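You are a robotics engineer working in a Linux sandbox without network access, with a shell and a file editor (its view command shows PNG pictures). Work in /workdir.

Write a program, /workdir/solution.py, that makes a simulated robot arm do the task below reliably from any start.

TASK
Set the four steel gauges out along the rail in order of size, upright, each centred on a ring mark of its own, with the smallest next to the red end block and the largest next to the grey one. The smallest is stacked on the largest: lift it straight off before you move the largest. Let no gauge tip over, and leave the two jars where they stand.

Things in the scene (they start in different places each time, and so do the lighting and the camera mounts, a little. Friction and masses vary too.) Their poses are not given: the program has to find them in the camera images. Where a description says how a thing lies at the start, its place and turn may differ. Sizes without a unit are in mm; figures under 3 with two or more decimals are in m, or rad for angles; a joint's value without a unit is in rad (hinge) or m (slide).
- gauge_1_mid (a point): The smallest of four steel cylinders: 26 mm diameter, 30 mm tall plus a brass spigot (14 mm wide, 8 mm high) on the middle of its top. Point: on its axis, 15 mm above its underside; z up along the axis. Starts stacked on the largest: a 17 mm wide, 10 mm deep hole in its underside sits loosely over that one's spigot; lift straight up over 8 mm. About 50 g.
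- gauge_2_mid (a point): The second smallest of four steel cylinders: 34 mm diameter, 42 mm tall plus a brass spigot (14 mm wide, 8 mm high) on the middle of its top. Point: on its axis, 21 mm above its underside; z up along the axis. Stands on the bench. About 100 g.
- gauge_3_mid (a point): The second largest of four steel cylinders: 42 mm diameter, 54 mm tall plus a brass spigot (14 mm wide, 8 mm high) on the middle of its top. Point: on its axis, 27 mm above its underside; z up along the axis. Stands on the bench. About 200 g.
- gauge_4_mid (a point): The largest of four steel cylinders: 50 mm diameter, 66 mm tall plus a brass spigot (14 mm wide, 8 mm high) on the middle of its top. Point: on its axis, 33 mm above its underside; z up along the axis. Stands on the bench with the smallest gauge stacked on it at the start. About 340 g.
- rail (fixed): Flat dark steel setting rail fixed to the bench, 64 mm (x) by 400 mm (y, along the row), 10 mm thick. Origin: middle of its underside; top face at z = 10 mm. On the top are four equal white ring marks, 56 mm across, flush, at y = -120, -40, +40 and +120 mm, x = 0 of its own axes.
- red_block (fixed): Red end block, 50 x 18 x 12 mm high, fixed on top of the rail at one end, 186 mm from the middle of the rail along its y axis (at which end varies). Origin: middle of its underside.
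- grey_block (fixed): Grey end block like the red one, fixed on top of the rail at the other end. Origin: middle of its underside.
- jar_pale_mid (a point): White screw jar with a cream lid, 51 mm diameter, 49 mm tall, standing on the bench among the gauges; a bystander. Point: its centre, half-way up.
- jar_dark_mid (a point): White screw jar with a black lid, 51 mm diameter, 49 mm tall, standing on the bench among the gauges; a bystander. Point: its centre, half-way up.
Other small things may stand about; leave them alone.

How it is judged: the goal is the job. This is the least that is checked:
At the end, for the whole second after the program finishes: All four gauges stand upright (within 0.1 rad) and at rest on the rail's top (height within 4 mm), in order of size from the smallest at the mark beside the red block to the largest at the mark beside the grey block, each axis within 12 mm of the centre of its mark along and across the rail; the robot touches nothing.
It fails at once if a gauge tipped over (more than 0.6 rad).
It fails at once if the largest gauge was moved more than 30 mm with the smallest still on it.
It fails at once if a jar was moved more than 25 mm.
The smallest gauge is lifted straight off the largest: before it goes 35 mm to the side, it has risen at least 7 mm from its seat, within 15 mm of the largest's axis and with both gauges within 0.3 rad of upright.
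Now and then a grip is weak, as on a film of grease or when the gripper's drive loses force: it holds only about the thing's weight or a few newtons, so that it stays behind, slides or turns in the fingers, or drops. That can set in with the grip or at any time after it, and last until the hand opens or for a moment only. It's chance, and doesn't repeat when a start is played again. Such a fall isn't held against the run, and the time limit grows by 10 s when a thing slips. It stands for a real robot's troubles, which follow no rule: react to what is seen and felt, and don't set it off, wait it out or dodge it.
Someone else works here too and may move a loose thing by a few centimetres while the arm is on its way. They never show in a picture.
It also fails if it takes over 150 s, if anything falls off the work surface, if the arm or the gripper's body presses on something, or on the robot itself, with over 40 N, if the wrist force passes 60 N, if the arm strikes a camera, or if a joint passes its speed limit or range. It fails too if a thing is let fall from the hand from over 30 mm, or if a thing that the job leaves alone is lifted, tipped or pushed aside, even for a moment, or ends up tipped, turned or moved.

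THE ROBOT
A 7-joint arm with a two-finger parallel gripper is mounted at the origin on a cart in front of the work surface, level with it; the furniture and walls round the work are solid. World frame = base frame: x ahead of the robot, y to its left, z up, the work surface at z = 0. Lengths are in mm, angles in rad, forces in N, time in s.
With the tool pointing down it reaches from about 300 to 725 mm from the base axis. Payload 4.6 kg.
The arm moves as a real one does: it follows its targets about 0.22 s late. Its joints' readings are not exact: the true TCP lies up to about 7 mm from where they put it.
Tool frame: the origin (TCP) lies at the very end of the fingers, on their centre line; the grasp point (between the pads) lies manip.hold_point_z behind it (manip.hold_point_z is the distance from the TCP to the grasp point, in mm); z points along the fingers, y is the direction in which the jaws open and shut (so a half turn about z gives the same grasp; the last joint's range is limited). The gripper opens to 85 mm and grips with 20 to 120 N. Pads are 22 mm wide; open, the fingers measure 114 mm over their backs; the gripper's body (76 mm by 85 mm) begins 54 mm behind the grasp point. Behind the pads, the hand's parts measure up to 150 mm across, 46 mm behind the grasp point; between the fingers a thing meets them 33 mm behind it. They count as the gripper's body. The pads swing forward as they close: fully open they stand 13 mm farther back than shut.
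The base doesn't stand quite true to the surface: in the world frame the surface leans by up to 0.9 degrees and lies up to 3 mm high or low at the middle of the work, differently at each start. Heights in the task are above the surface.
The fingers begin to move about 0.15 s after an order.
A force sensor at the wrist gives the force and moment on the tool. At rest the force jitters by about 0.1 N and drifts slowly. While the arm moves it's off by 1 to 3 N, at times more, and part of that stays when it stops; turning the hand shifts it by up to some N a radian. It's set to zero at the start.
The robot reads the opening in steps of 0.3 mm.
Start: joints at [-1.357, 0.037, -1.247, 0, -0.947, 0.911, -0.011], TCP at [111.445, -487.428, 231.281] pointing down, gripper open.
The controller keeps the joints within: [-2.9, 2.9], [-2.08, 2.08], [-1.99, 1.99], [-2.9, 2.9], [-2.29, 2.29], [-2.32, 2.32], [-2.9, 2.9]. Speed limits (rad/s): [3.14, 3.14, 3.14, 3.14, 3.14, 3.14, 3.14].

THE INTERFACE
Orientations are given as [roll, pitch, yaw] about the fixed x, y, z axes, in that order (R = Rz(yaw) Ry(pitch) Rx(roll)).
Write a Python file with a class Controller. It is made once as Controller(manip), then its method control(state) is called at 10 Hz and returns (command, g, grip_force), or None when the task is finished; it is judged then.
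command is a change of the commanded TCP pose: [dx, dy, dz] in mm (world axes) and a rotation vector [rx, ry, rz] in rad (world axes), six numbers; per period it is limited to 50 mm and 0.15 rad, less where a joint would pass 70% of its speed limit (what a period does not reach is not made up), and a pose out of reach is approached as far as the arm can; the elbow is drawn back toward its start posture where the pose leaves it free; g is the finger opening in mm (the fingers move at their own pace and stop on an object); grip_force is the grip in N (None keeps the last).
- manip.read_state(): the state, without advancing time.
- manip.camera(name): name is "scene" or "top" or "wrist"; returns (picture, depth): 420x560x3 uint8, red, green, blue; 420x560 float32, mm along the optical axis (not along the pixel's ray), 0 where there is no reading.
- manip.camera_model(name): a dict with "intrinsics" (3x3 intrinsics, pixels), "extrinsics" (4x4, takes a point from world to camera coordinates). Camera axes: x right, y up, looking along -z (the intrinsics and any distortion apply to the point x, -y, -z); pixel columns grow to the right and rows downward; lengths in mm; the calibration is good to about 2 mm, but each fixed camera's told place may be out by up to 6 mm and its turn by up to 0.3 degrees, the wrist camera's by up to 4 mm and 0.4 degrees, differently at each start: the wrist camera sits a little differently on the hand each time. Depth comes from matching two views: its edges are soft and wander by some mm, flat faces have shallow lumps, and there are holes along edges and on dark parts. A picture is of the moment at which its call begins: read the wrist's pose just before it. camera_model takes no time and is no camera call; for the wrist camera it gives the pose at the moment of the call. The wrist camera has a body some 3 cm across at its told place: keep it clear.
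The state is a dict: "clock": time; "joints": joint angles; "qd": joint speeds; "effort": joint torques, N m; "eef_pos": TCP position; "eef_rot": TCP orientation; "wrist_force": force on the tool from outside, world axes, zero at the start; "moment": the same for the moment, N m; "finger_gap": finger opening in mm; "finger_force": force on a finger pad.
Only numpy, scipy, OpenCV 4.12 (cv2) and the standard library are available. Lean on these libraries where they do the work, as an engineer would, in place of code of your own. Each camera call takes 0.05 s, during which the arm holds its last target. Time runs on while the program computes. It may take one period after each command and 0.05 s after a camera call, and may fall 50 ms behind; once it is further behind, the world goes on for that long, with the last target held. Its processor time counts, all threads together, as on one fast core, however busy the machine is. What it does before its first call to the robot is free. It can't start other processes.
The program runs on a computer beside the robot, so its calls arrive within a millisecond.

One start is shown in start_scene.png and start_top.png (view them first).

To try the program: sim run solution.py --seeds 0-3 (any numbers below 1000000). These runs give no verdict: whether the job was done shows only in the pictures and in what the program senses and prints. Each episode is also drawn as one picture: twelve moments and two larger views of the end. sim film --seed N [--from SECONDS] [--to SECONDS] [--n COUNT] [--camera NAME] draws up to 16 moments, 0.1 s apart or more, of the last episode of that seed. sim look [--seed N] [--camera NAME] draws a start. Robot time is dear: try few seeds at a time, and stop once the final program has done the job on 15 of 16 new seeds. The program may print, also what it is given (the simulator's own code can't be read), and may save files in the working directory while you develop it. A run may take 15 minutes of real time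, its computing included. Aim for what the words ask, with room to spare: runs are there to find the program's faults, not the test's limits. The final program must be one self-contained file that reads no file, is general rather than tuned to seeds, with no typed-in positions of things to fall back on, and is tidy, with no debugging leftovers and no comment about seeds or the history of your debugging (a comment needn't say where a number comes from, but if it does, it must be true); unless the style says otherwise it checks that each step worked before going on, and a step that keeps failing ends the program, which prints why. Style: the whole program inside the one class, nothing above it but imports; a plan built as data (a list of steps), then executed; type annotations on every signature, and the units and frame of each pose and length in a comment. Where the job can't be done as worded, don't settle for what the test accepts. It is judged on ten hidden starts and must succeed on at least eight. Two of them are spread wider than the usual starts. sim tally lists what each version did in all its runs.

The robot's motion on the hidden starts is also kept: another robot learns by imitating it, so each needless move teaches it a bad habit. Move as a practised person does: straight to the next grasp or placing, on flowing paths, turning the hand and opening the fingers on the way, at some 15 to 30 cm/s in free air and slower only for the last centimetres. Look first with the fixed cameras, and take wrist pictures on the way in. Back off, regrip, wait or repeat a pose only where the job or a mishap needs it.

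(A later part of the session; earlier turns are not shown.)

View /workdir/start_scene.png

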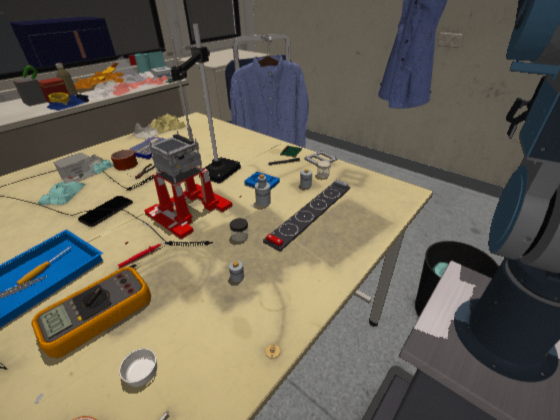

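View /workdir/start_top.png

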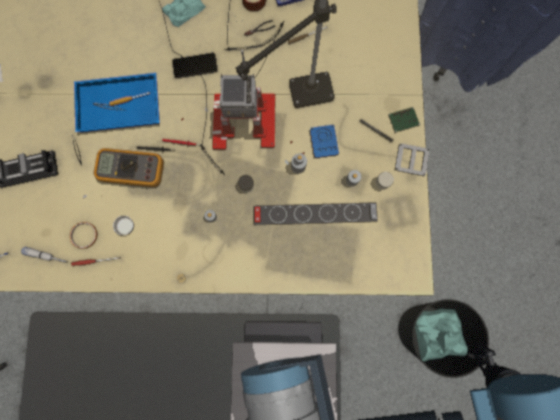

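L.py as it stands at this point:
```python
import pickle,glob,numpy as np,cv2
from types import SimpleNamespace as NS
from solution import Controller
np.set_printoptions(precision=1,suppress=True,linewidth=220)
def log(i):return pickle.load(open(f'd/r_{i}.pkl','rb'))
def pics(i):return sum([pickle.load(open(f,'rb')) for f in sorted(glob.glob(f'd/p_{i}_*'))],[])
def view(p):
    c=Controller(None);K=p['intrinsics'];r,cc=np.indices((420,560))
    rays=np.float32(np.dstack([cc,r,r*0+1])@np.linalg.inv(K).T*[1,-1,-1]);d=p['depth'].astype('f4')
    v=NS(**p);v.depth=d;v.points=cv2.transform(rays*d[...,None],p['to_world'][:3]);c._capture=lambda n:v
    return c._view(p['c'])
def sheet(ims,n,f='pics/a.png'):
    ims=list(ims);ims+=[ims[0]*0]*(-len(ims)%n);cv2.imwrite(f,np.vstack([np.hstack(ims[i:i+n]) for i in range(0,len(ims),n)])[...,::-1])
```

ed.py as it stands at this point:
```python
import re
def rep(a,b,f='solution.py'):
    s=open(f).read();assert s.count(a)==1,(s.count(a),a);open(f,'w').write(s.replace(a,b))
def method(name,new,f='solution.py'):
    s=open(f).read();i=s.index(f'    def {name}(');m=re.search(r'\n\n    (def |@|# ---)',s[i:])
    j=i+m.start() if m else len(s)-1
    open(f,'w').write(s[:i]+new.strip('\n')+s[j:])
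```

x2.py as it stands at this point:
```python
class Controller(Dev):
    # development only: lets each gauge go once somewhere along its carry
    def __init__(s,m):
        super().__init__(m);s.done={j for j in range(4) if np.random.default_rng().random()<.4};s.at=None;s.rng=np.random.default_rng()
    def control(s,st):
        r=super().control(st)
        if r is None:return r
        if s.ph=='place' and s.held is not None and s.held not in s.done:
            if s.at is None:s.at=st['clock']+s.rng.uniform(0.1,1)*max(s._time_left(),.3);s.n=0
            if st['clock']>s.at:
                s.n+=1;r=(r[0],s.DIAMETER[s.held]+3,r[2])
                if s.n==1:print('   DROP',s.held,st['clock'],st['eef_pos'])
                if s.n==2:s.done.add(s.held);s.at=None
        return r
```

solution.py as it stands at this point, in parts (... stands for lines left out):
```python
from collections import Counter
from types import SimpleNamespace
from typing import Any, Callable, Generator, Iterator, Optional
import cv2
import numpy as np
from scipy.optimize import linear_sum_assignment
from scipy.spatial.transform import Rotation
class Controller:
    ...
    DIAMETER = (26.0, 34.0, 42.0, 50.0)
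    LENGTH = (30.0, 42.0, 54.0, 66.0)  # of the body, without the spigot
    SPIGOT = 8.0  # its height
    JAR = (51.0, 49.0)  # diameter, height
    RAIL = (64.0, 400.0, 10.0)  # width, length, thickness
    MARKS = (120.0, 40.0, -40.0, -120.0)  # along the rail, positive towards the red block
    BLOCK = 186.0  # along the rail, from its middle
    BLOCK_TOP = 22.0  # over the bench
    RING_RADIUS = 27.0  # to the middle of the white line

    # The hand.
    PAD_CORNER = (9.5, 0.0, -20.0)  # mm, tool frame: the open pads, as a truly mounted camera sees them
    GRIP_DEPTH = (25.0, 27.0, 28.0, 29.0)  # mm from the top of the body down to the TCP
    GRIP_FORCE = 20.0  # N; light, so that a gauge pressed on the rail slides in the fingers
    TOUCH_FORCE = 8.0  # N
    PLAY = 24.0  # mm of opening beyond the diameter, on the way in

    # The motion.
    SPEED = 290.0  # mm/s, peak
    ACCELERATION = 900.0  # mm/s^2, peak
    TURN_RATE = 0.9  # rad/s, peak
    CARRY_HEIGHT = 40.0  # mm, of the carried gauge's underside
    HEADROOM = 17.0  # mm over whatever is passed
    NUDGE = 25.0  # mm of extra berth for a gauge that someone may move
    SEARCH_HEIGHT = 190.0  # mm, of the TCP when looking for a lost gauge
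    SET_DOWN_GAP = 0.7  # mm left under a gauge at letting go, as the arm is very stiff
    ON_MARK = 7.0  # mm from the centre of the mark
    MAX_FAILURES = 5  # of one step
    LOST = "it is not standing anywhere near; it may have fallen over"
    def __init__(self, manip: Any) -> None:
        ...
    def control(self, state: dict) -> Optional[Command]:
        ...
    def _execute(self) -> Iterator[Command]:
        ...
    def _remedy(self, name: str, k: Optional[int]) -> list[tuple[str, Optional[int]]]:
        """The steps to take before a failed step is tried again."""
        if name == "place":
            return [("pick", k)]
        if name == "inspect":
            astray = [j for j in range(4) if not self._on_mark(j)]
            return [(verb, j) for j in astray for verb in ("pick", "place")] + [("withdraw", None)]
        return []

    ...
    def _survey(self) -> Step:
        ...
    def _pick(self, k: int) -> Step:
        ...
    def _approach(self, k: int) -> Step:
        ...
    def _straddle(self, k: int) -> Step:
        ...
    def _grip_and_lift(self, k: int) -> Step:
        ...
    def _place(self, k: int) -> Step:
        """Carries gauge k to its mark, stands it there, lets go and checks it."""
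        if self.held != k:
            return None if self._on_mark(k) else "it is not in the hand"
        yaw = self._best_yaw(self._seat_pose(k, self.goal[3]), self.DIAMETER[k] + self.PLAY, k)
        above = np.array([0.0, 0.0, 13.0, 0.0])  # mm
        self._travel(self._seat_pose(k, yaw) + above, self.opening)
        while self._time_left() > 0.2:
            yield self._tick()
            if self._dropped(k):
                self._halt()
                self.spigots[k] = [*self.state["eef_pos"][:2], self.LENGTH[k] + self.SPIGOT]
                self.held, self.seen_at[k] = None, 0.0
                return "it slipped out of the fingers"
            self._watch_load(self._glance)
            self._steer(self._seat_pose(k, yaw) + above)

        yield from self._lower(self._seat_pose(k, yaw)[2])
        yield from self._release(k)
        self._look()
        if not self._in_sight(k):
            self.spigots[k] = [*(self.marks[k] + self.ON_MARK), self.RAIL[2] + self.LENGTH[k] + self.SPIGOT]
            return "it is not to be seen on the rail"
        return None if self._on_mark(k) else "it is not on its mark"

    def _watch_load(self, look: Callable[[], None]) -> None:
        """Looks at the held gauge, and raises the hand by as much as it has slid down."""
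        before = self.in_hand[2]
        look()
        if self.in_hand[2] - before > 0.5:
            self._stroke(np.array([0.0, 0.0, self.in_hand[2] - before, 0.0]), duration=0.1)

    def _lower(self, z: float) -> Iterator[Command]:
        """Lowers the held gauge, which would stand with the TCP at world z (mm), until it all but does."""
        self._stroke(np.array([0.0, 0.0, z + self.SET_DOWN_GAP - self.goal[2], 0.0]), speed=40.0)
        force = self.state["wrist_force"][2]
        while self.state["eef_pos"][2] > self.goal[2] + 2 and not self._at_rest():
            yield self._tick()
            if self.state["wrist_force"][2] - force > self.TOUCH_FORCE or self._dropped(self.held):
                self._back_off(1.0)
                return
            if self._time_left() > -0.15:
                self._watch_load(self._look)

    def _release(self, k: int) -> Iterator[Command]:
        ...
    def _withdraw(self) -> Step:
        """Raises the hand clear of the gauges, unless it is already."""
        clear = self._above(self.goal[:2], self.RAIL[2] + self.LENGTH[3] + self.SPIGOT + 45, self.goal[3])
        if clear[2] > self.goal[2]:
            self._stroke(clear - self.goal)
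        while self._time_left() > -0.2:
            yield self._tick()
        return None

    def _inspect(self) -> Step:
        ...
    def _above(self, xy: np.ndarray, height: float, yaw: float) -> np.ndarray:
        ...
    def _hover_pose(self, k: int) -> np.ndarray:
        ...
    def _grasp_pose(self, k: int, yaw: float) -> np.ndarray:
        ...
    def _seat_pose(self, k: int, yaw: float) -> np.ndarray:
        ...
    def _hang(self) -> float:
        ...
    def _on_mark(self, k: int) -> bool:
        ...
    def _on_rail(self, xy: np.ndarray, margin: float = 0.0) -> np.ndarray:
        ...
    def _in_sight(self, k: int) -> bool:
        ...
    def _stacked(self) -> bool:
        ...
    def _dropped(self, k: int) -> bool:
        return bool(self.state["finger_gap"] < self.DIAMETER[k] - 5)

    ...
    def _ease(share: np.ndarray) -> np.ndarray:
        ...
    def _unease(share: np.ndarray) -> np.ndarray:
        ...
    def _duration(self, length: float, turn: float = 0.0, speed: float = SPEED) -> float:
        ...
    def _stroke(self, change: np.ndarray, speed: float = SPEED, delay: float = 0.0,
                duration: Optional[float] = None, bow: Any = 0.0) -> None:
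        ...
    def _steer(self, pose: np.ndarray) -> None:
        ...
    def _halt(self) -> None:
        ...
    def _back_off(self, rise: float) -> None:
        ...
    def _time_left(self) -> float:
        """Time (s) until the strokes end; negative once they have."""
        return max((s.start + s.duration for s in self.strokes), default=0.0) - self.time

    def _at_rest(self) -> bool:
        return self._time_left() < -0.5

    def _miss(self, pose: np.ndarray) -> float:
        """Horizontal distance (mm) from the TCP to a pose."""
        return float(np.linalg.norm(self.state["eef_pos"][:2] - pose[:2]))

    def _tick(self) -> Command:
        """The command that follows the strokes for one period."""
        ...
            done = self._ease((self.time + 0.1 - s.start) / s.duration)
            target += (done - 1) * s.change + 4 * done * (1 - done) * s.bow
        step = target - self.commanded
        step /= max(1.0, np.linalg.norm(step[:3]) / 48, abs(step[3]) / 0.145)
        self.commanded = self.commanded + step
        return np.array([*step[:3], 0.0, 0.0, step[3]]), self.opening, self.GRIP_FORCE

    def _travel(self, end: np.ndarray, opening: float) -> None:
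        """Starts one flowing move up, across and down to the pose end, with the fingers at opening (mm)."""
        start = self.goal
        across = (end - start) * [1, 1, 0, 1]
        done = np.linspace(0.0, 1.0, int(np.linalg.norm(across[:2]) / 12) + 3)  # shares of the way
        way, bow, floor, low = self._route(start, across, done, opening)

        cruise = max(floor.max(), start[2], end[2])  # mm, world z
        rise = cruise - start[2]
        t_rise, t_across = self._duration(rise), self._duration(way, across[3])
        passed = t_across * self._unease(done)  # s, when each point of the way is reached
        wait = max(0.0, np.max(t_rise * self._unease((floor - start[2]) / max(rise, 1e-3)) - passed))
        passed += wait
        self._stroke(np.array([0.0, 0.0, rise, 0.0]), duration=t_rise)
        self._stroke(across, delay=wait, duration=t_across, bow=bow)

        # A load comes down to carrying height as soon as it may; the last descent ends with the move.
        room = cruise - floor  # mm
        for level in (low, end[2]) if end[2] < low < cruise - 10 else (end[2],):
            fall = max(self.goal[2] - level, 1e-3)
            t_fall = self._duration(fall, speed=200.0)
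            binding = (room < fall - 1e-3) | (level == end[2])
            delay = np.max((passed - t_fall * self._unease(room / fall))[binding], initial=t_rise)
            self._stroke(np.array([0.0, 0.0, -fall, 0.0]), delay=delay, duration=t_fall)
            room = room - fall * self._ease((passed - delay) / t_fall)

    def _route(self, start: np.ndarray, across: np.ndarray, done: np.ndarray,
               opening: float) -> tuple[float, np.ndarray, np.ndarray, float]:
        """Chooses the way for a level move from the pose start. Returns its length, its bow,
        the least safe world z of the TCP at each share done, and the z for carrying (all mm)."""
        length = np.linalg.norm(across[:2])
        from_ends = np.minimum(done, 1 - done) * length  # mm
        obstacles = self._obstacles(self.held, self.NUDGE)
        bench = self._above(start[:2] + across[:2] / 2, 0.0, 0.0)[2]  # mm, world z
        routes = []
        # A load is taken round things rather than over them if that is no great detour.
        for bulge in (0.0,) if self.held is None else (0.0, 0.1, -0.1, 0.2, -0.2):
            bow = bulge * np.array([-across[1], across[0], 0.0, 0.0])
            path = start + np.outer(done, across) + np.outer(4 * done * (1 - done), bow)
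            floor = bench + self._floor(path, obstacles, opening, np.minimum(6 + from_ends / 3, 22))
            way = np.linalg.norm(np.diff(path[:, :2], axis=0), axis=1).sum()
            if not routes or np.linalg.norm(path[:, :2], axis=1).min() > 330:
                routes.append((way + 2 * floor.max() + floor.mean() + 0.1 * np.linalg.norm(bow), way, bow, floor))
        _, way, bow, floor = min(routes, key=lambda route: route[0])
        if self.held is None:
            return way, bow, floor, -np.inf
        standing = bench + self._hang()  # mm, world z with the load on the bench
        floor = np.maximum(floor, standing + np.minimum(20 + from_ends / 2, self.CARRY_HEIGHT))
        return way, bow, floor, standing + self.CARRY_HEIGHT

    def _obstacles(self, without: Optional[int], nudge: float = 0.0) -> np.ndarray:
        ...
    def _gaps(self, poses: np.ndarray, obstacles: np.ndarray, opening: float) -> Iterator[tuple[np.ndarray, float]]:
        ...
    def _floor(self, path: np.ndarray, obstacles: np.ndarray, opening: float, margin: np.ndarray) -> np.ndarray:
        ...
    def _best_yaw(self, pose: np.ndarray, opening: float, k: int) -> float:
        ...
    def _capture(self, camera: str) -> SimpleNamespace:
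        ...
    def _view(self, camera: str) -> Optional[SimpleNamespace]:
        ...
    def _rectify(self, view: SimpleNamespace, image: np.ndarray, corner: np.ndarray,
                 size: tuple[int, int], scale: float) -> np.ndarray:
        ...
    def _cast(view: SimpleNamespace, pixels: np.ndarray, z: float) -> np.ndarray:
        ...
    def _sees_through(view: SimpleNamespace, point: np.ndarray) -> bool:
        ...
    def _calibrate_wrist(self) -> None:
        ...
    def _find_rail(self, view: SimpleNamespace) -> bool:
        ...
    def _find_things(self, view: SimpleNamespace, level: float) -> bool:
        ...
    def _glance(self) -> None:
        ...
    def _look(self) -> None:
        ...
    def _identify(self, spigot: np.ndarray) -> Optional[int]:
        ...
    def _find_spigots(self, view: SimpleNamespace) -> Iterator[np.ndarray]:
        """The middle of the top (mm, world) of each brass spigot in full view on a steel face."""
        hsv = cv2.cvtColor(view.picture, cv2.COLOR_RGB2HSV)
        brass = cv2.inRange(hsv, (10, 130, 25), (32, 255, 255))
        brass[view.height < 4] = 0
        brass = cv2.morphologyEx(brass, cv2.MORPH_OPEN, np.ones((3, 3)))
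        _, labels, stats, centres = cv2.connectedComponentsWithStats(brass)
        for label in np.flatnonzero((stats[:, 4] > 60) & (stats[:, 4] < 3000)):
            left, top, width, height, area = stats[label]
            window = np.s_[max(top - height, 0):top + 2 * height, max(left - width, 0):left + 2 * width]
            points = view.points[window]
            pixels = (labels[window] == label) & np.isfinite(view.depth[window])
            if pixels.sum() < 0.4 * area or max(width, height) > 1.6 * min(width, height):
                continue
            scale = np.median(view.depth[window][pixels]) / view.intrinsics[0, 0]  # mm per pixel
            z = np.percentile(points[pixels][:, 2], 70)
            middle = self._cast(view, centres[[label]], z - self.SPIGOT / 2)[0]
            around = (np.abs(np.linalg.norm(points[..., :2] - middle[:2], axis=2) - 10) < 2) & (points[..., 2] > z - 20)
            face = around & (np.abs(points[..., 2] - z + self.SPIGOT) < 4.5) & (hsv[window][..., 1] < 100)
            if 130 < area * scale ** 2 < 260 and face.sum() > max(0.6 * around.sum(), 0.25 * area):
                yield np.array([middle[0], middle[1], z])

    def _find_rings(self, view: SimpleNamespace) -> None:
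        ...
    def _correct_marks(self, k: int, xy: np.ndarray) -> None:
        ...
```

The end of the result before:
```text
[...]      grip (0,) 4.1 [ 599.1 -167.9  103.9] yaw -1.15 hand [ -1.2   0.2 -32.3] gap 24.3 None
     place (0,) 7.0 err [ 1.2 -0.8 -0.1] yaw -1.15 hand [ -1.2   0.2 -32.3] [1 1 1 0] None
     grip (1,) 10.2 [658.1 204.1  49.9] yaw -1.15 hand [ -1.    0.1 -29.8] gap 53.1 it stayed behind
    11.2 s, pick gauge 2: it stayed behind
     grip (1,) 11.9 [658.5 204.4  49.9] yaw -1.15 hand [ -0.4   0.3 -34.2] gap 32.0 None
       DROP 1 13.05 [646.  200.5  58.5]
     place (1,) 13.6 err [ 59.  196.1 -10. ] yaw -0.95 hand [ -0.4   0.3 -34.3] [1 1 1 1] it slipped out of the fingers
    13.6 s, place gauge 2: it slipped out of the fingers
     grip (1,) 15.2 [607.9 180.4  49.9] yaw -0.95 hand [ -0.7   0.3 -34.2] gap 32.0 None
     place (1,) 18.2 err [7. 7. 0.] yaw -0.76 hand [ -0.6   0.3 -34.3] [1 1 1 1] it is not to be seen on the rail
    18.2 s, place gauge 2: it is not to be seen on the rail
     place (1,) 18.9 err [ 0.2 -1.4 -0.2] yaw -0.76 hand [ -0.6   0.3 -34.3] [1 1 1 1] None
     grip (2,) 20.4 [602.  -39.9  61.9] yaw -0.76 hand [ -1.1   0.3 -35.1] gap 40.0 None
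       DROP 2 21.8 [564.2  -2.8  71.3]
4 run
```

```bash
cd /workdir; sim film --seed 19 --from 21.3 --to 22.17 --n 8 --camera wrist; python3 - <<'E'
from L import *
ims=[]
for i,ts in [('0c17ab',[7.9,8.3,10.8]),('0f29a3',[5.3,5.6,8.5])]:
    P=pics(i);ims+=[min(P,key=lambda p:abs(p['t']-t))['picture'] for t in ts]
sheet(ims,3)
E
cp $(ls -t pics/part* | head -1) pics/b.png
```

View /workdir/pics/b.png

View /workdir/pics/a.png

```text
picture: /workdir/pics/part_1_19.png
```

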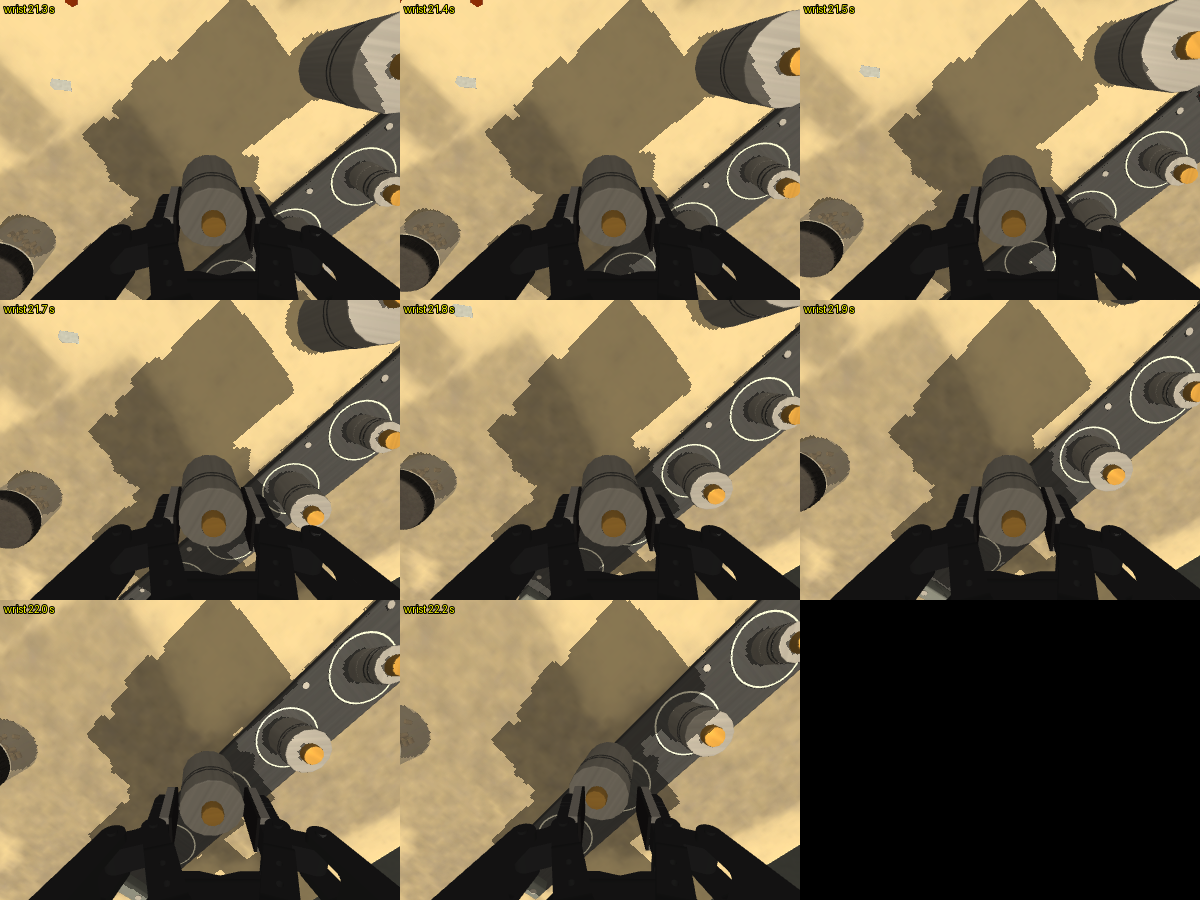

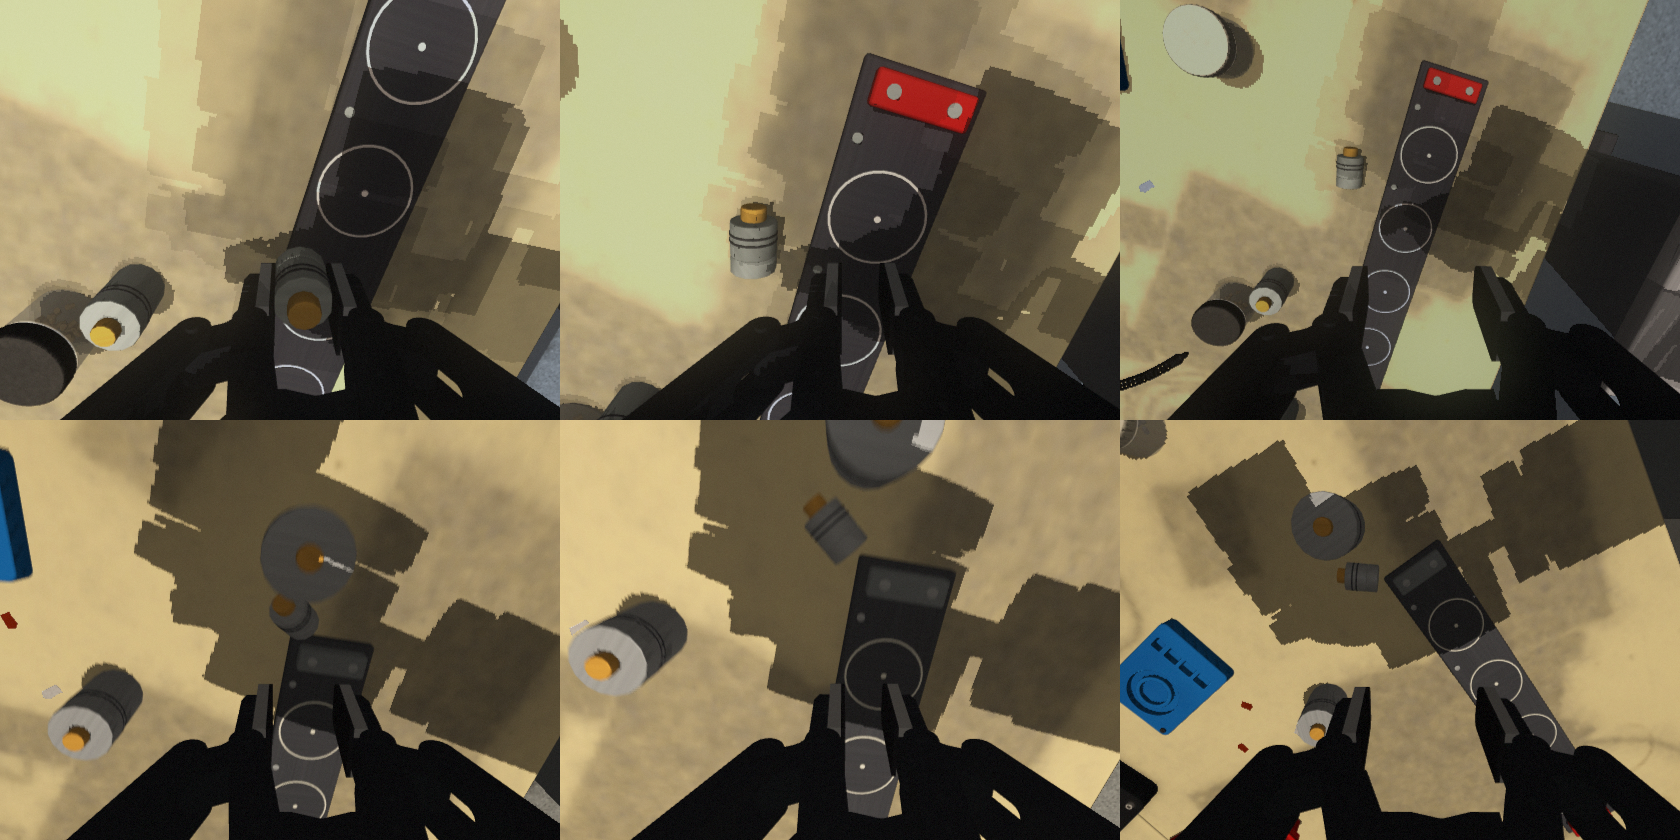

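```bash
cd /workdir; cat > e5.py <<'E'
from ed import *
method('_travel','''
    def _travel(self, end: np.ndarray, opening: float) -> None:
        """Starts one flowing move up, across and down to the pose end, with the fingers at opening (mm)."""
        start = self.goal
        across = (end - start) * [1, 1, 0, 1]
        done = np.linspace(0.0, 1.0, int(np.linalg.norm(across[:2]) / 12) + 3)  # shares of the way
        way, bow, floor, low = self._route(start, across, done, opening)
        duration = self._duration(way, across[3])
        passed = duration * self._unease(done)  # s, when each point of the way is reached
        top = max(floor.max(), start[2], end[2])  # mm, world z

        # A rise is a descent played backwards.
        moves = [(-begin - span, span, drop) for begin, span, drop in self._descents(-passed, floor, top, low, start[2])]
        moves += [(begin, span, -drop) for begin, span, drop in self._descents(passed, floor, top, low, end[2])]
        wait = -min([0.0] + [begin for begin, _, _ in moves])
        self._stroke(across, delay=wait, duration=duration, bow=bow)
        for begin, span, rise in moves:
            self._stroke(np.array([0.0, 0.0, rise, 0.0]), delay=wait + begin, duration=span)

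    def _descents(self, passed: np.ndarray, floor: np.ndarray, top: float, low: float,
                  end: float) -> Iterator[tuple[float, float, float]]:
        """Begin (s), duration (s) and drop (mm) of the strokes from top down to end that stay over
        the floor at the times passed: to low as soon as may be, and to end as the move ends.
        All levels are world z in mm."""
        room = top - floor
        for level in (low, end) if end < low < top - 10 else (end,):
            drop, top = top - level, level
            if drop > 0.01:
                span = self._duration(drop, speed=220.0)
                binding = (room < drop - 0.01) | (level == end)
                begin = np.max((passed - span * self._unease(room / drop))[binding], initial=passed.min())
                room = room - drop * self._ease((passed - begin) / span)
                yield begin, span, drop
''')
rep('''        # A load is taken round things rather than over them if that is no great detour.
''','''        # A load is taken round things rather than over them, and not along the rail's
        # edge, where it would topple if it fell, as long as that is no great detour.
''')
rep('''                routes.append((way + 2 * floor.max() + floor.mean() + 0.1 * np.linalg.norm(bow), way, bow, floor))
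''','''                on_edge = np.mean(self._on_rail(path[:, :2], 18.0) & ~self._on_rail(path[:, :2], -8.0))
                cost = way * (1 + 0.6 * on_edge) + 2 * floor.max() + floor.mean() + 0.1 * np.linalg.norm(bow)
                routes.append((cost, way, bow, floor))
''')
rep('''            around = (np.abs(np.linalg.norm(points[..., :2] - middle[:2], axis=2) - 10) < 2) & (points[..., 2] > z - 20)
            face = around & (np.abs(points[..., 2] - z + self.SPIGOT) < 4.5) & (hsv[window][..., 1] < 100)
''','''            off_face = np.abs(points[..., 2] - z + self.SPIGOT)  # mm
            around = (np.abs(np.linalg.norm(points[..., :2] - middle[:2], axis=2) - 10) < 2) & (off_face < 12)
            face = around & (off_face < 4.5) & (hsv[window][..., 1] < 100)
''')
rep('''            if self._dropped(k):
                self._halt()
                self.spigots[k] = [*self.state["eef_pos"][:2], self.LENGTH[k] + self.SPIGOT]
                self.held, self.seen_at[k] = None, 0.0
                return "it slipped out of the fingers"
''','''            if self._dropped(k):
                return (yield from self._get_clear(k))
''')
rep('''        yield from self._lower(self._seat_pose(k, yaw)[2])
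''','''        yield from self._lower(self._seat_pose(k, yaw)[2])
        if self._dropped(k):
            return (yield from self._get_clear(k))
''')
rep('''    def _watch_load(''','''    def _get_clear(self, k: int) -> Step:
        """Pulls the hand up, off gauge k that has just fallen from it."""
        self.spigots[k] = [*self.state["eef_pos"][:2], self.LENGTH[k] + self.SPIGOT]
        self._back_off(25.0)
        self.held, self.seen_at[k] = None, 0.0
        while self._time_left() > -0.25:
            yield self._tick()
        return "it slipped out of the fingers"

    def _watch_load(''')
rep('''< self.DIAMETER[k] - 5)''','''< self.DIAMETER[k] - 4)''')
E
python3 e5.py; rm -f d/p_*; sed -i 's/s.done={j for j in range(4) if np.random.default_rng().random()<.4}/s.done={0}/; s/uniform(0.1,1)/uniform(0.4,1.1)/' x2.py; python3 mk.py x2.py; sim run dev.py --seeds 19-22 | grep -v "drawn\|printed"
```

```text
seed 19: stopped at 22.77 s: the force at the wrist passed 60 N (22.77 s)
  peaks (forces smoothed over 0.04 s; joint_speed as a share of its limit): {'wrist_N': 62.89, 'joint_speed': 0.28}
    1ed0fa mount [-0.5 -2.   0.6] marks [ 504.4 -123.7  498.8  -43.9  493.2   35.9  487.6  115.7] sp [ 654.3  211.   599.7  -27.3  593.  -155. ] 440 2
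     grip (0,) 4.1 [ 599.1 -167.9  103.9] yaw -1.15 hand [ -1.2   0.2 -32.3] gap 24.3 None
     place (0,) 7.2 err [-0.2 -0.2 -0.1] yaw -1.15 hand [ -1.2   0.2 -32.3] [1 1 1 0] None
     grip (1,) 10.3 [658.1 204.1  49.9] yaw -1.15 hand [ -0.6   0.3 -34.2] gap 32.0 None
       DROP 1 12.05 [548.4 125.9  63.1]
     place (1,) 13.1 err [  1.7  32.  -10. ] yaw -0.76 hand [ -3.4   0.8 -27.8] [1 1 1 1] it slipped out of the fingers
    13.1 s, place gauge 2: it slipped out of the fingers
     grip (1,) 16.4 [510.3  53.2  59.9] yaw -0.76 hand [ -1.2   0.2 -34.3] gap 32.0 None
     place (1,) 18.9 err [ 0.3 -0.5 -0.2] yaw -0.76 hand [ -1.2   0.2 -34.3] [1 1 1 1] None
     grip (2,) 20.9 [601.8 -39.8  61.9] yaw -0.76 hand [ -0.9   0.3 -35.5] gap 40.0 None
       DROP 2 22.4 [563.5  -2.7  70.9]
seed 20: ran (36.25 s)
  peaks (forces smoothed over 0.04 s; joint_speed as a share of its limit): {'wrist_N': 48.52, 'joint_speed': 0.36}; upsets: ['gauge_2 was moved 26 mm at 3.0 s']
    cda8c9 mount [ 0.7  0.2 -0. ] marks [448.9 -85.4 432.3  -7.1 415.7  71.1 399.1 149.4] sp [ 564.   -76.7  605.2 -232.   662.   230.3] 450 2
     grip (0,) 5.6 [673.7 242.5 104.2] yaw -1.35 hand [  0.1   0.4 -32.3] gap 24.3 None
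     place (0,) 9.5 err [7. 7. 0.] yaw -1.35 hand [  0.1   0.4 -32.3] [1 1 1 1] it is not to be seen on the rail
    9.5 s, place gauge 1: it is not to be seen on the rail
     place (0,) 10.8 err [1.6 0.5 0.1] yaw -1.94 hand [  0.1   0.4 -32.3] [1 1 1 1] None
     grip (1,) 12.7 [552.7 -53.4  50.1] yaw -1.94 hand [  0.1   0.4 -34.2] gap 32.0 None
       DROP 1 14.05 [504.1 -32.2  61.6]
     place (1,) 14.8 err [ 10.9  -4.3 -10. ] yaw -1.94 hand [ -1.3  -5.3 -11.5] [1 1 1 1] it slipped out of the fingers
    14.8 s, place gauge 2: it slipped out of the fingers
     grip (1,) 16.4 [429.9   3.   60.2] yaw -1.94 hand [ -0.4   0.4 -34.5] gap 32.0 None
     place (1,) 17.9 err [1.1 2.1 0.1] yaw -1.94 hand [ -0.4   0.7 -28.2] [1 1 1 1] None
     grip (2,) 20.4 [ 610.3 -230.6   62.2] yaw -1.94 hand [ -0.    0.4 -35.1] gap 40.0 None
       DROP 2 22.65 [540.2   6.1  72.8]
     place (2,) 23.7 err [  8.9  -3.7 -10. ] yaw -1.94 hand [ -0.2   0.3 -28.3] [1 1 1 1] it slipped out of the fingers
    23.7 s, place gauge 3: it slipped out of the fingers
     grip (2,) 24.9 [489.2  50.1  62.1] yaw -1.94 hand [  0.    0.4 -35.4] gap 40.0 None
     place (2,) 27.3 err [-0.5 -0.4  0.2] yaw -1.94 hand [  0.    0.4 -35.4] [1 1 1 1] None
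     grip (3,) 30.2 [675.1 242.2  74.2] yaw -1.94 hand [  0.3   0.4 -36.6] gap 48.1 None
     place (3,) 33.5 err [7. 7. 0.] yaw -1.94 hand [  0.3   0.4 -36.7] [1 1 1 1] it is not to be seen on the rail
    33.5 s, place gauge 4: it is not to be seen on the rail
     place (3,) 34.1 err [ 0.4 -0.3  0.3] yaw -1.94 hand [  0.3   0.4 -36.7] [1 1 1 1] None
    All four gauges stand on their marks.
    cpu [13.4 15.3 56.  86.8] 0.0
seed 21: ran (16.02 s, 0.07 s of it while the program computed)
  peaks (forces smoothed over 0.04 s; joint_speed as a share of its limit): {'wrist_N': 13.99, 'joint_speed': 0.28}
    228487 mount [ 2.1 -0.1 -0. ] marks [548.4 -75.7 542.8   4.1 537.2  83.9 531.6 163.7] sp [ 598.7 -273.4  707.2  116.3  652.  -192.1] 407 2
     grip (0,) 4.1 [ 657.8 -202.5  103.8] yaw -1.35 hand [ -0.6   0.3 -31.7] gap 24.0 None
     place (0,) 7.0 err [7. 7. 0.] yaw -1.35 hand [ -0.7   0.3 -31.7] [1 1 0 0] it is not to be seen on the rail
    7.0 s, place gauge 1: it is not to be seen on the rail
     place (0,) 7.8 err [-0.7 -3.  -0.1] yaw -1.35 hand [ -0.7   0.3 -31.7] [1 1 0 0] None
     grip (1,) 9.8 [ 599.  -280.    49.9] yaw -1.54 hand [ -0.6   0.3 -33.9] gap 32.0 None
       DROP 1 11.7 [ 546.1 -147.4  100. ]
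     place (1,) 12.6 err [ -1.8 -26.6 -10. ] yaw -1.54 hand [ -0.7   0.3 -33.9] [1 1 0 0] it slipped out of the fingers
    12.6 s, place gauge 2: it slipped out of the fingers
    14.6 s, pick gauge 2: it is not standing anywhere near; it may have fallen over
    Giving up at 'pick gauge 2' after 1 failure(s): it is not standing anywhere near; it may have fallen over.
    cpu [13.6 13.9 44.4 82. ] 0.512731000000044
seed 22: ran (41.0 s)
  peaks (forces smoothed over 0.04 s; joint_speed as a share of its limit): {'wrist_N': 14.99, 'joint_speed': 0.32}
    ab96d4 mount [-1.2  0.6  2.2] marks [ 447.6   15.7  453.2  -64.1  458.8 -143.9  464.4 -223.7] sp [ 637.1  165.1  556.7 -278.8  532.1  352.6] 427 2
     grip (0,) 5.8 [540.5 361.9 104.1] yaw -1.35 hand [ -0.6   0.1 -32.5] gap 24.0 None
     place (0,) 9.5 err [7. 7. 0.] yaw -1.35 hand [ -0.6   0.  -32.5] [1 1 1 1] it is not to be seen on the rail
    9.5 s, place gauge 1: it is not to be seen on the rail
     place (0,) 10.2 err [0.8 0.6 0. ] yaw -1.35 hand [ -0.6   0.  -32.5] [1 1 1 1] None
     grip (1,) 12.2 [645.3 169.2  50. ] yaw -1.35 hand [ -0.4   0.1 -33.7] gap 32.0 None
       DROP 1 13.9 [583.2  42.6  60. ]
     place (1,) 14.9 err [ 13.5   7.1 -10. ] yaw -1.35 hand [ -0.3   0.1 -26.3] [1 1 1 1] it slipped out of the fingers
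    14.9 s, place gauge 2: it slipped out of the fingers
     grip (1,) 16.4 [531.1 -17.2  50. ] yaw -1.35 hand [ -0.5   0.1 -34.2] gap 32.0 None
     place (1,) 18.9 err [ 0.4 -0.1  0.1] yaw -1.35 hand [ -0.4   0.1 -34.3] [1 1 1 1] None
     grip (2,) 21.2 [ 564.7 -275.3   62.1] yaw -1.35 hand [ -0.5   0.1 -35.2] gap 40.0 None
     place (2,) 24.0 err [7. 7. 0.] yaw -1.35 hand [ -0.5   0.1 -35.2] [1 1 1 1] it is not to be seen on the rail
    24.0 s, place gauge 3: it is not to be seen on the rail
     place (2,) 24.9 err [ 0.2 -0.9  0.1] yaw -1.35 hand [ -0.5   0.1 -35.2] [1 1 1 1] None
     grip (3,) 28.2 [540.4 362.   74.1] yaw -1.35 hand [ -0.2   0.1 -31.8] gap 67.3 it stayed behind
    29.4 s, pick gauge 4: it stayed behind
     grip (3,) 30.1 [540.5 362.1  74. ] yaw -1.35 hand [ -0.2   0.2 -36.3] gap 48.1 None
       DROP 3 30.8 [540.2 361.6  44.9]
     place (3,) 31.9 err [ 77.  555.9 -10. ] yaw -1.35 hand [ -0.4   0.2 -28.6] [1 1 1 1] it slipped out of the fingers
    31.9 s, place gauge 4: it slipped out of the fingers
     grip (3,) 33.1 [542.7 362.8  74.1] yaw -1.35 hand [ -0.6   0.1 -36.6] gap 48.1 None
     place (3,) 38.1 err [7. 7. 0.] yaw -1.35 hand [ -0.7   0.1 -36.6] [1 1 1 1] it is not to be seen on the rail
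    38.1 s, place gauge 4: it is not to be seen on the rail
     place (3,) 38.9 err [ 1.1  0.6 -0. ] yaw -1.35 hand [ -0.7   0.1 -36.6] [1 1 1 1] None
    All four gauges stand on their marks.
    cpu [13.3 16.4 48.5 86.7] 0.0
4 run
```

```bash
cd /workdir; cat > e6.py <<'E'
from ed import *
rep('''        self.held, self.seen_at[k] = None, 0.0
        deadline''','''        self._forget_load()
        deadline''')
rep('''        self.spigots[k] = [*self.state["eef_pos"][:2], self.LENGTH[k] + self.SPIGOT]
        self._back_off(25.0)
        self.held, self.seen_at[k] = None, 0.0
''','''        self._back_off(25.0)
        self._forget_load()
''')
rep('''    def _get_clear(self, k: int) -> Step:
        """Pulls the hand up, off gauge k that has just fallen from it."""''','''    def _get_clear(self) -> Step:
        """Pulls the hand up, off the gauge that has just fallen from it."""''')
s=open('solution.py').read().replace("self._get_clear(k)","self._get_clear()");open('solution.py','w').write(s)
rep('''    def _watch_load(''','''    def _forget_load(self) -> None:
        """Takes the held gauge to be under the hand, until it is seen again."""
        if self.held is not None:
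            self.spigots[self.held, :2] = self.state["eef_pos"][:2]
            self.seen_at[self.held], self.held = 0.0, None

    def _watch_load(''')
rep('''        while self._time_left() > 0.2:
            yield self._tick()
            if self._dropped(k):
                return (yield from self._get_clear())
            self._watch_load(self._glance)
''','''        while self._time_left() > 0.2:
            force = self.state["wrist_force"]
            yield self._tick()
            if self._dropped(k):
                return (yield from self._get_clear())
            if np.linalg.norm(self.state["wrist_force"] - force) > self.TOUCH_FORCE:
                self._back_off(20.0)
                yield from self._settle()
                self._look()
                return "it touched something on the way"
            self._watch_load(self._look if self._time_left() < 0.7 else self._glance)
''')
rep('''        while self._time_left() > -0.25:
            yield self._tick()
''','''        yield from self._settle()
''')
rep('''        while self._time_left() > -0.2:
            yield self._tick()
''','''        yield from self._settle()
''')
rep('''    def _miss(''','''    def _settle(self) -> Iterator[Command]:
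        """Lets the strokes run out and the arm all but catch up."""
        while self._time_left() > -0.25:
            yield self._tick()

    def _miss(''')
rep('''        if name == "place":
''','''        if name == "place" and self.held is None:
''')
E
python3 e6.py
cat > x1.py <<'E'
class Controller(Dev):
    def __init__(s,m):
        super().__init__(m);s.plan=s.plan[:3]+[('pick',3),('place',3)]
    def _lower(s,z):
        if s.held==0: s.GRIP_FORCE=10.
        else: s.GRIP_FORCE=20.; s.opening=s.state['finger_gap']+0.3
        yield from s._settle()
        s._stroke(np.array([0,0,z-4-s.goal[2],0.]),speed=45.)
        while not s._at_rest():
            yield s._tick()
            print(round(s.state['clock'],2),round(s.state['eef_pos'][2]-z,1),round(s.commanded[2]-z,1),s.state['wrist_force'],round(s.state['finger_force']),round(s.state['finger_gap'],1))
            if s.state['wrist_force'][2]>30:s._back_off(1);return
E
python3 mk.py x1.py; sim run dev.py --seeds 14 | grep -v "drawn\|cpu\|printed"
```

```text
seed 14: ran (15.95 s)
  peaks (forces smoothed over 0.04 s; joint_speed as a share of its limit): {'wrist_N': 42.89, 'joint_speed': 0.23}
    611d7f mount [-1.1  1.1  0.1] marks [ 419.2   98.2  433.1   19.4  446.9  -59.4  460.8 -138.2] sp [ 677.1   88.6  482.7 -338.9  581.5 -237.3] 461 2
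     grip (0,) 3.6 [ 592.2 -250.5  103.8] yaw -1.35 hand [ -0.5   0.2 -32.7] gap 24.3 None
    6.95 14.0 11.3 [-0.2  0.3 -0.8] 20 24.3
    7.05 13.0 7.8 [-0.3 -0.  -0.5] 20 24.3
    7.15 11.3 3.4 [ 0.3 -0.1 -0.2] 20 24.3
    7.25 8.0 -0.7 [ 0.4  0.  -0.4] 20 24.3
    7.35 4.1 -3.5 [-0.2  0.3  0. ] 20 24.3
    7.45 0.5 -4.0 [-0.5  0.1 -0.6] 20 24.3
    7.55 -0.4 -4.0 [-7.3 -1.2 40.2] 25 24.3
     place (0,) 7.8 err [ 1.5 -1.  -0.1] yaw -1.35 hand [ -0.7   0.2 -32.7] [0 1 1 1] None
     grip (3,) 10.8 [ 592.5 -250.6   73.8] yaw -1.35 hand [ -0.4   0.2 -36.1] gap 48.1 None
    13.3 13.7 11.6 [ 0.1 -0.  -2.8] 12 48.3
    13.4 13.0 8.1 [-0.2 -0.3 -2.8] 12 48.3
    13.5 11.5 3.8 [-0.1 -0.2 -2.5] 12 48.3
    13.6 8.4 -0.5 [ 0.3 -0.1 -2.6] 12 48.3
    13.7 4.4 -3.3 [ 0.1 -0.3 -3. ] 12 48.3
    13.8 0.8 -4.0 [ 0.1 -0.2 -3.1] 12 48.3
    13.9 -0.4 -4.0 [-4.9  1.8 27.8] 14 48.3
    14.0 -1.0 -4.0 [-4.2  0.7 26.3] 14 48.3
    14.1 -1.5 -4.0 [-4.8  0.1 26.8] 14 48.3
    14.2 -1.6 -4.0 [-6.1  0.8 28.6] 14 48.3
    14.3 -1.7 -4.0 [-4.7  0.6 27.4] 14 48.3
     place (3,) 14.6 err [ 1.2 -0.5 -0.2] yaw -1.35 hand [ -0.4   0.3 -36.1] [0 1 1 1] None
    All four gauges stand on their marks.
1 run
```

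```bash
cd /workdir; cat > e7.py <<'E'
from ed import *
rep('''                self._back_off(1.0)
                return
''','''                self._back_off(1.0)
                return
            if self.state["eef_pos"][2] < z + 25:
                self.opening = self.DIAMETER[self.held] - self.LIGHT_SQUEEZE
''')
rep("GRIP_FORCE = 20.0  # N; light, so that a gauge pressed on the rail slides in the fingers","GRIP_FORCE = 20.0  # N\n    LIGHT_SQUEEZE = 1.7  # mm under the diameter: a gauge that lands early then yields in the fingers")
E
python3 e7.py; rm -f d/p_*; python3 mk.py x2.py; sim run dev.py --seeds 19,20,23,24 | grep -v "drawn\|printed"
```

```text
seed 19: stopped at 12.76 s: the force at the wrist passed 60 N (12.76 s)
  peaks (forces smoothed over 0.04 s; joint_speed as a share of its limit): {'wrist_N': 60.99, 'joint_speed': 0.28}
    705967 mount [-0.5 -2.   0.6] marks [ 504.4 -123.7  498.8  -43.9  493.2   35.9  487.6  115.7] sp [ 654.3  211.   599.7  -27.3  593.  -155. ] 440 2
     grip (0,) 4.1 [ 599.1 -167.9  103.9] yaw -1.15 hand [ -1.2   0.2 -32.3] gap 24.3 None
     place (0,) 7.0 err [-0.7  0.1 -0.1] yaw -1.15 hand [ -1.1   0.2 -32.4] [1 1 1 0] None
     grip (1,) 10.2 [658.1 204.1  49.9] yaw -1.15 hand [ -0.6   0.3 -34.2] gap 32.0 None
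       DROP 1 12.35 [507.3  29.   62.9]
seed 20: ran (30.9 s)
  peaks (forces smoothed over 0.04 s; joint_speed as a share of its limit): {'wrist_N': 22.58, 'joint_speed': 0.26}; upsets: ['gauge_2 was moved 26 mm at 3.0 s']
    16cf48 mount [ 0.7  0.2 -0. ] marks [448.9 -85.4 432.3  -7.1 415.7  71.1 399.1 149.4] sp [ 564.   -76.7  605.2 -232.   662.   230.3] 450 2
     grip (0,) 5.6 [673.7 242.5 104.2] yaw -1.35 hand [  0.1   0.4 -32.3] gap 24.3 None
     place (0,) 9.6 err [0.3 0.4 0.1] yaw -1.35 hand [  0.1   0.4 -32.3] [1 1 1 1] None
     grip (1,) 11.6 [551.7 -53.5  50.2] yaw -1.35 hand [ -0.3   0.4 -34.3] gap 32.0 None
       DROP 1 13.05 [501.6 -31.3  61.8]
     place (1,) 13.9 err [ 6.9 -2.6 -9.8] yaw -1.35 hand [  0.8   6.6 -13.5] [1 1 1 1] it slipped out of the fingers
    13.9 s, place gauge 2: it slipped out of the fingers
     grip (1,) 15.2 [459.7  -4.6  60.2] yaw -1.35 hand [ -0.2   0.4 -34.2] gap 32.0 None
     place (1,) 16.8 err [13.9 -0.2  0.2] yaw -1.35 hand [  0.3  -6.6 -10.7] [1 1 1 1] it slipped out of the fingers
    16.8 s, place gauge 2: it slipped out of the fingers
     grip (1,) 17.8 [446.9  -5.3  60.1] yaw -1.35 hand [ -0.4   0.4 -34.1] gap 32.0 None
     place (1,) 19.9 err [ 0.1 -0.3  0.2] yaw -1.35 hand [ -0.4   0.4 -34.1] [1 1 1 1] None
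     grip (2,) 22.6 [ 609.8 -230.6   62.1] yaw -1.35 hand [ -0.3   0.2 -30.5] gap 60.3 it stayed behind
    23.7 s, pick gauge 3: it stayed behind
     grip (2,) 24.4 [ 610.1 -230.3   62.2] yaw -1.35 hand [ -0.6   0.4 -35.2] gap 40.0 None
       DROP 2 26.65 [531.7  12.2  75.1]
     place (2,) 27.4 err [7. 7. 0.] yaw -1.35 hand [-1.7  0.2  2.8] [1 1 1 1] it is not to be seen on the rail
    27.4 s, place gauge 3: it is not to be seen on the rail
    29.6 s, pick gauge 3: it is not standing anywhere near; it may have fallen over
    Giving up at 'pick gauge 3' after 2 failure(s): it is not standing anywhere near; it may have fallen over.
    cpu [14.3 14.6 27.5 91.6] 1.0502609999998858
seed 23: ran (29.65 s)
  peaks (forces smoothed over 0.04 s; joint_speed as a share of its limit): {'wrist_N': 15.74, 'joint_speed': 0.32}; upsets: ['gauge_2 was moved 27 mm at 2.7 s']
    d82205 mount [ 0.2  0.5 -3. ] marks [ 475.2 -102.2  489.1  -23.4  502.9   55.4  516.8  134.2] sp [ 640.1 -243.8  631.9  110.8  700.6  -39.1] 442 2
     grip (0,) 4.7 [708.8 -34.5 103.3] yaw -1.35 hand [ -0.5   0.2 -32.1] gap 24.0 None
     place (0,) 7.8 err [ 0.5 -0.  -0.3] yaw -1.35 hand [ -0.4   0.2 -32.1] [1 1 1 1] None
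     grip (1,) 10.2 [ 669.1 -224.9   49.7] yaw -1.94 hand [ -0.    0.2 -34. ] gap 32.0 None
     place (1,) 13.3 err [ 0.1 -0.9 -0.3] yaw -1.94 hand [ -0.    0.2 -34.1] [1 1 1 1] None
     grip (2,) 15.8 [638.2 116.4  61.6] yaw -1.94 hand [ -0.    0.3 -34.6] gap 40.0 None
       DROP 2 16.5 [637.9 116.1  39.8]
     place (2,) 17.4 err [103.7  33.9 -10.4] yaw -1.94 hand [ -0.4   0.3 -27.5] [1 1 1 1] it slipped out of the fingers
    17.4 s, place gauge 3: it slipped out of the fingers
     grip (2,) 19.1 [643.7 118.1  61.6] yaw -1.94 hand [  0.    0.3 -34.6] gap 40.0 None
     place (2,) 21.8 err [ 0.3  0.  -0.4] yaw -1.94 hand [  0.    0.3 -34.6] [1 1 1 1] None
     grip (3,) 24.1 [710.  -34.8  73.4] yaw -1.94 hand [  0.2   0.3 -35.9] gap 48.1 None
     place (3,) 27.1 err [ 0.1 -0.6 -0.5] yaw -1.94 hand [  0.1   0.3 -35.9] [1 1 1 1] None
    All four gauges stand on their marks.
    cpu [14.1 16.  36.3 89.5] 0.8043455000000255
seed 24: ran (31.95 s)
  peaks (forces smoothed over 0.04 s; joint_speed as a share of its limit): {'wrist_N': 15.03, 'joint_speed': 0.34}; upsets: ['gauge_2 was moved 35 mm at 7.0 s']
    2fa422 mount [ 3.4 -2.9  2.4] marks [ 516.8   46.2  502.9  -32.6  489.1 -111.4  475.2 -190.2] sp [ 611.1 -109.3  690.6 -176.8  665.2  190.4] 456 2
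     grip (0,) 5.3 [682.9 189.6 103.9] yaw -1.35 hand [ -0.4   0.2 -32.1] gap 24.3 None
     place (0,) 8.6 err [0. 0. 0.] yaw -1.35 hand [ -0.5   0.2 -32.1] [1 1 1 1] None
     grip (1,) 10.9 [ 588.7 -131.6   50.1] yaw -1.35 hand [ -0.5   0.3 -34.2] gap 32.0 None
     place (1,) 13.5 err [ 0.3 -0.7  0.1] yaw -1.35 hand [ -0.6   0.3 -34.1] [1 1 1 1] None
     grip (2,) 15.9 [ 698.5 -187.1   62.1] yaw -1.35 hand [ -0.5   0.3 -35.3] gap 40.0 None
       DROP 2 16.65 [ 698.1 -187.2   37.2]
     place (2,) 17.7 err [142.1 -47.2  -9.9] yaw -1.35 hand [ -0.3   0.2 -28. ] [1 1 1 1] it slipped out of the fingers
    17.7 s, place gauge 3: it slipped out of the fingers
     grip (2,) 19.2 [ 701.  -187.6   62. ] yaw -1.35 hand [ -0.5   0.4 -35. ] gap 40.0 None
     place (2,) 22.1 err [-0.2 -0.3  0. ] yaw -1.35 hand [ -0.6   0.3 -35. ] [1 1 1 1] None
     grip (3,) 25.3 [683.3 190.   74. ] yaw -1.35 hand [ -0.4   0.5 -35.9] gap 48.1 None
     place (3,) 29.4 err [0.2 0.4 0. ] yaw -1.35 hand [ -0.4   0.5 -36. ] [1 1 1 1] None
    All four gauges stand on their marks.
    cpu [15.1 18.6 33.3 91.8] 0.6044199999999389
4 run
```

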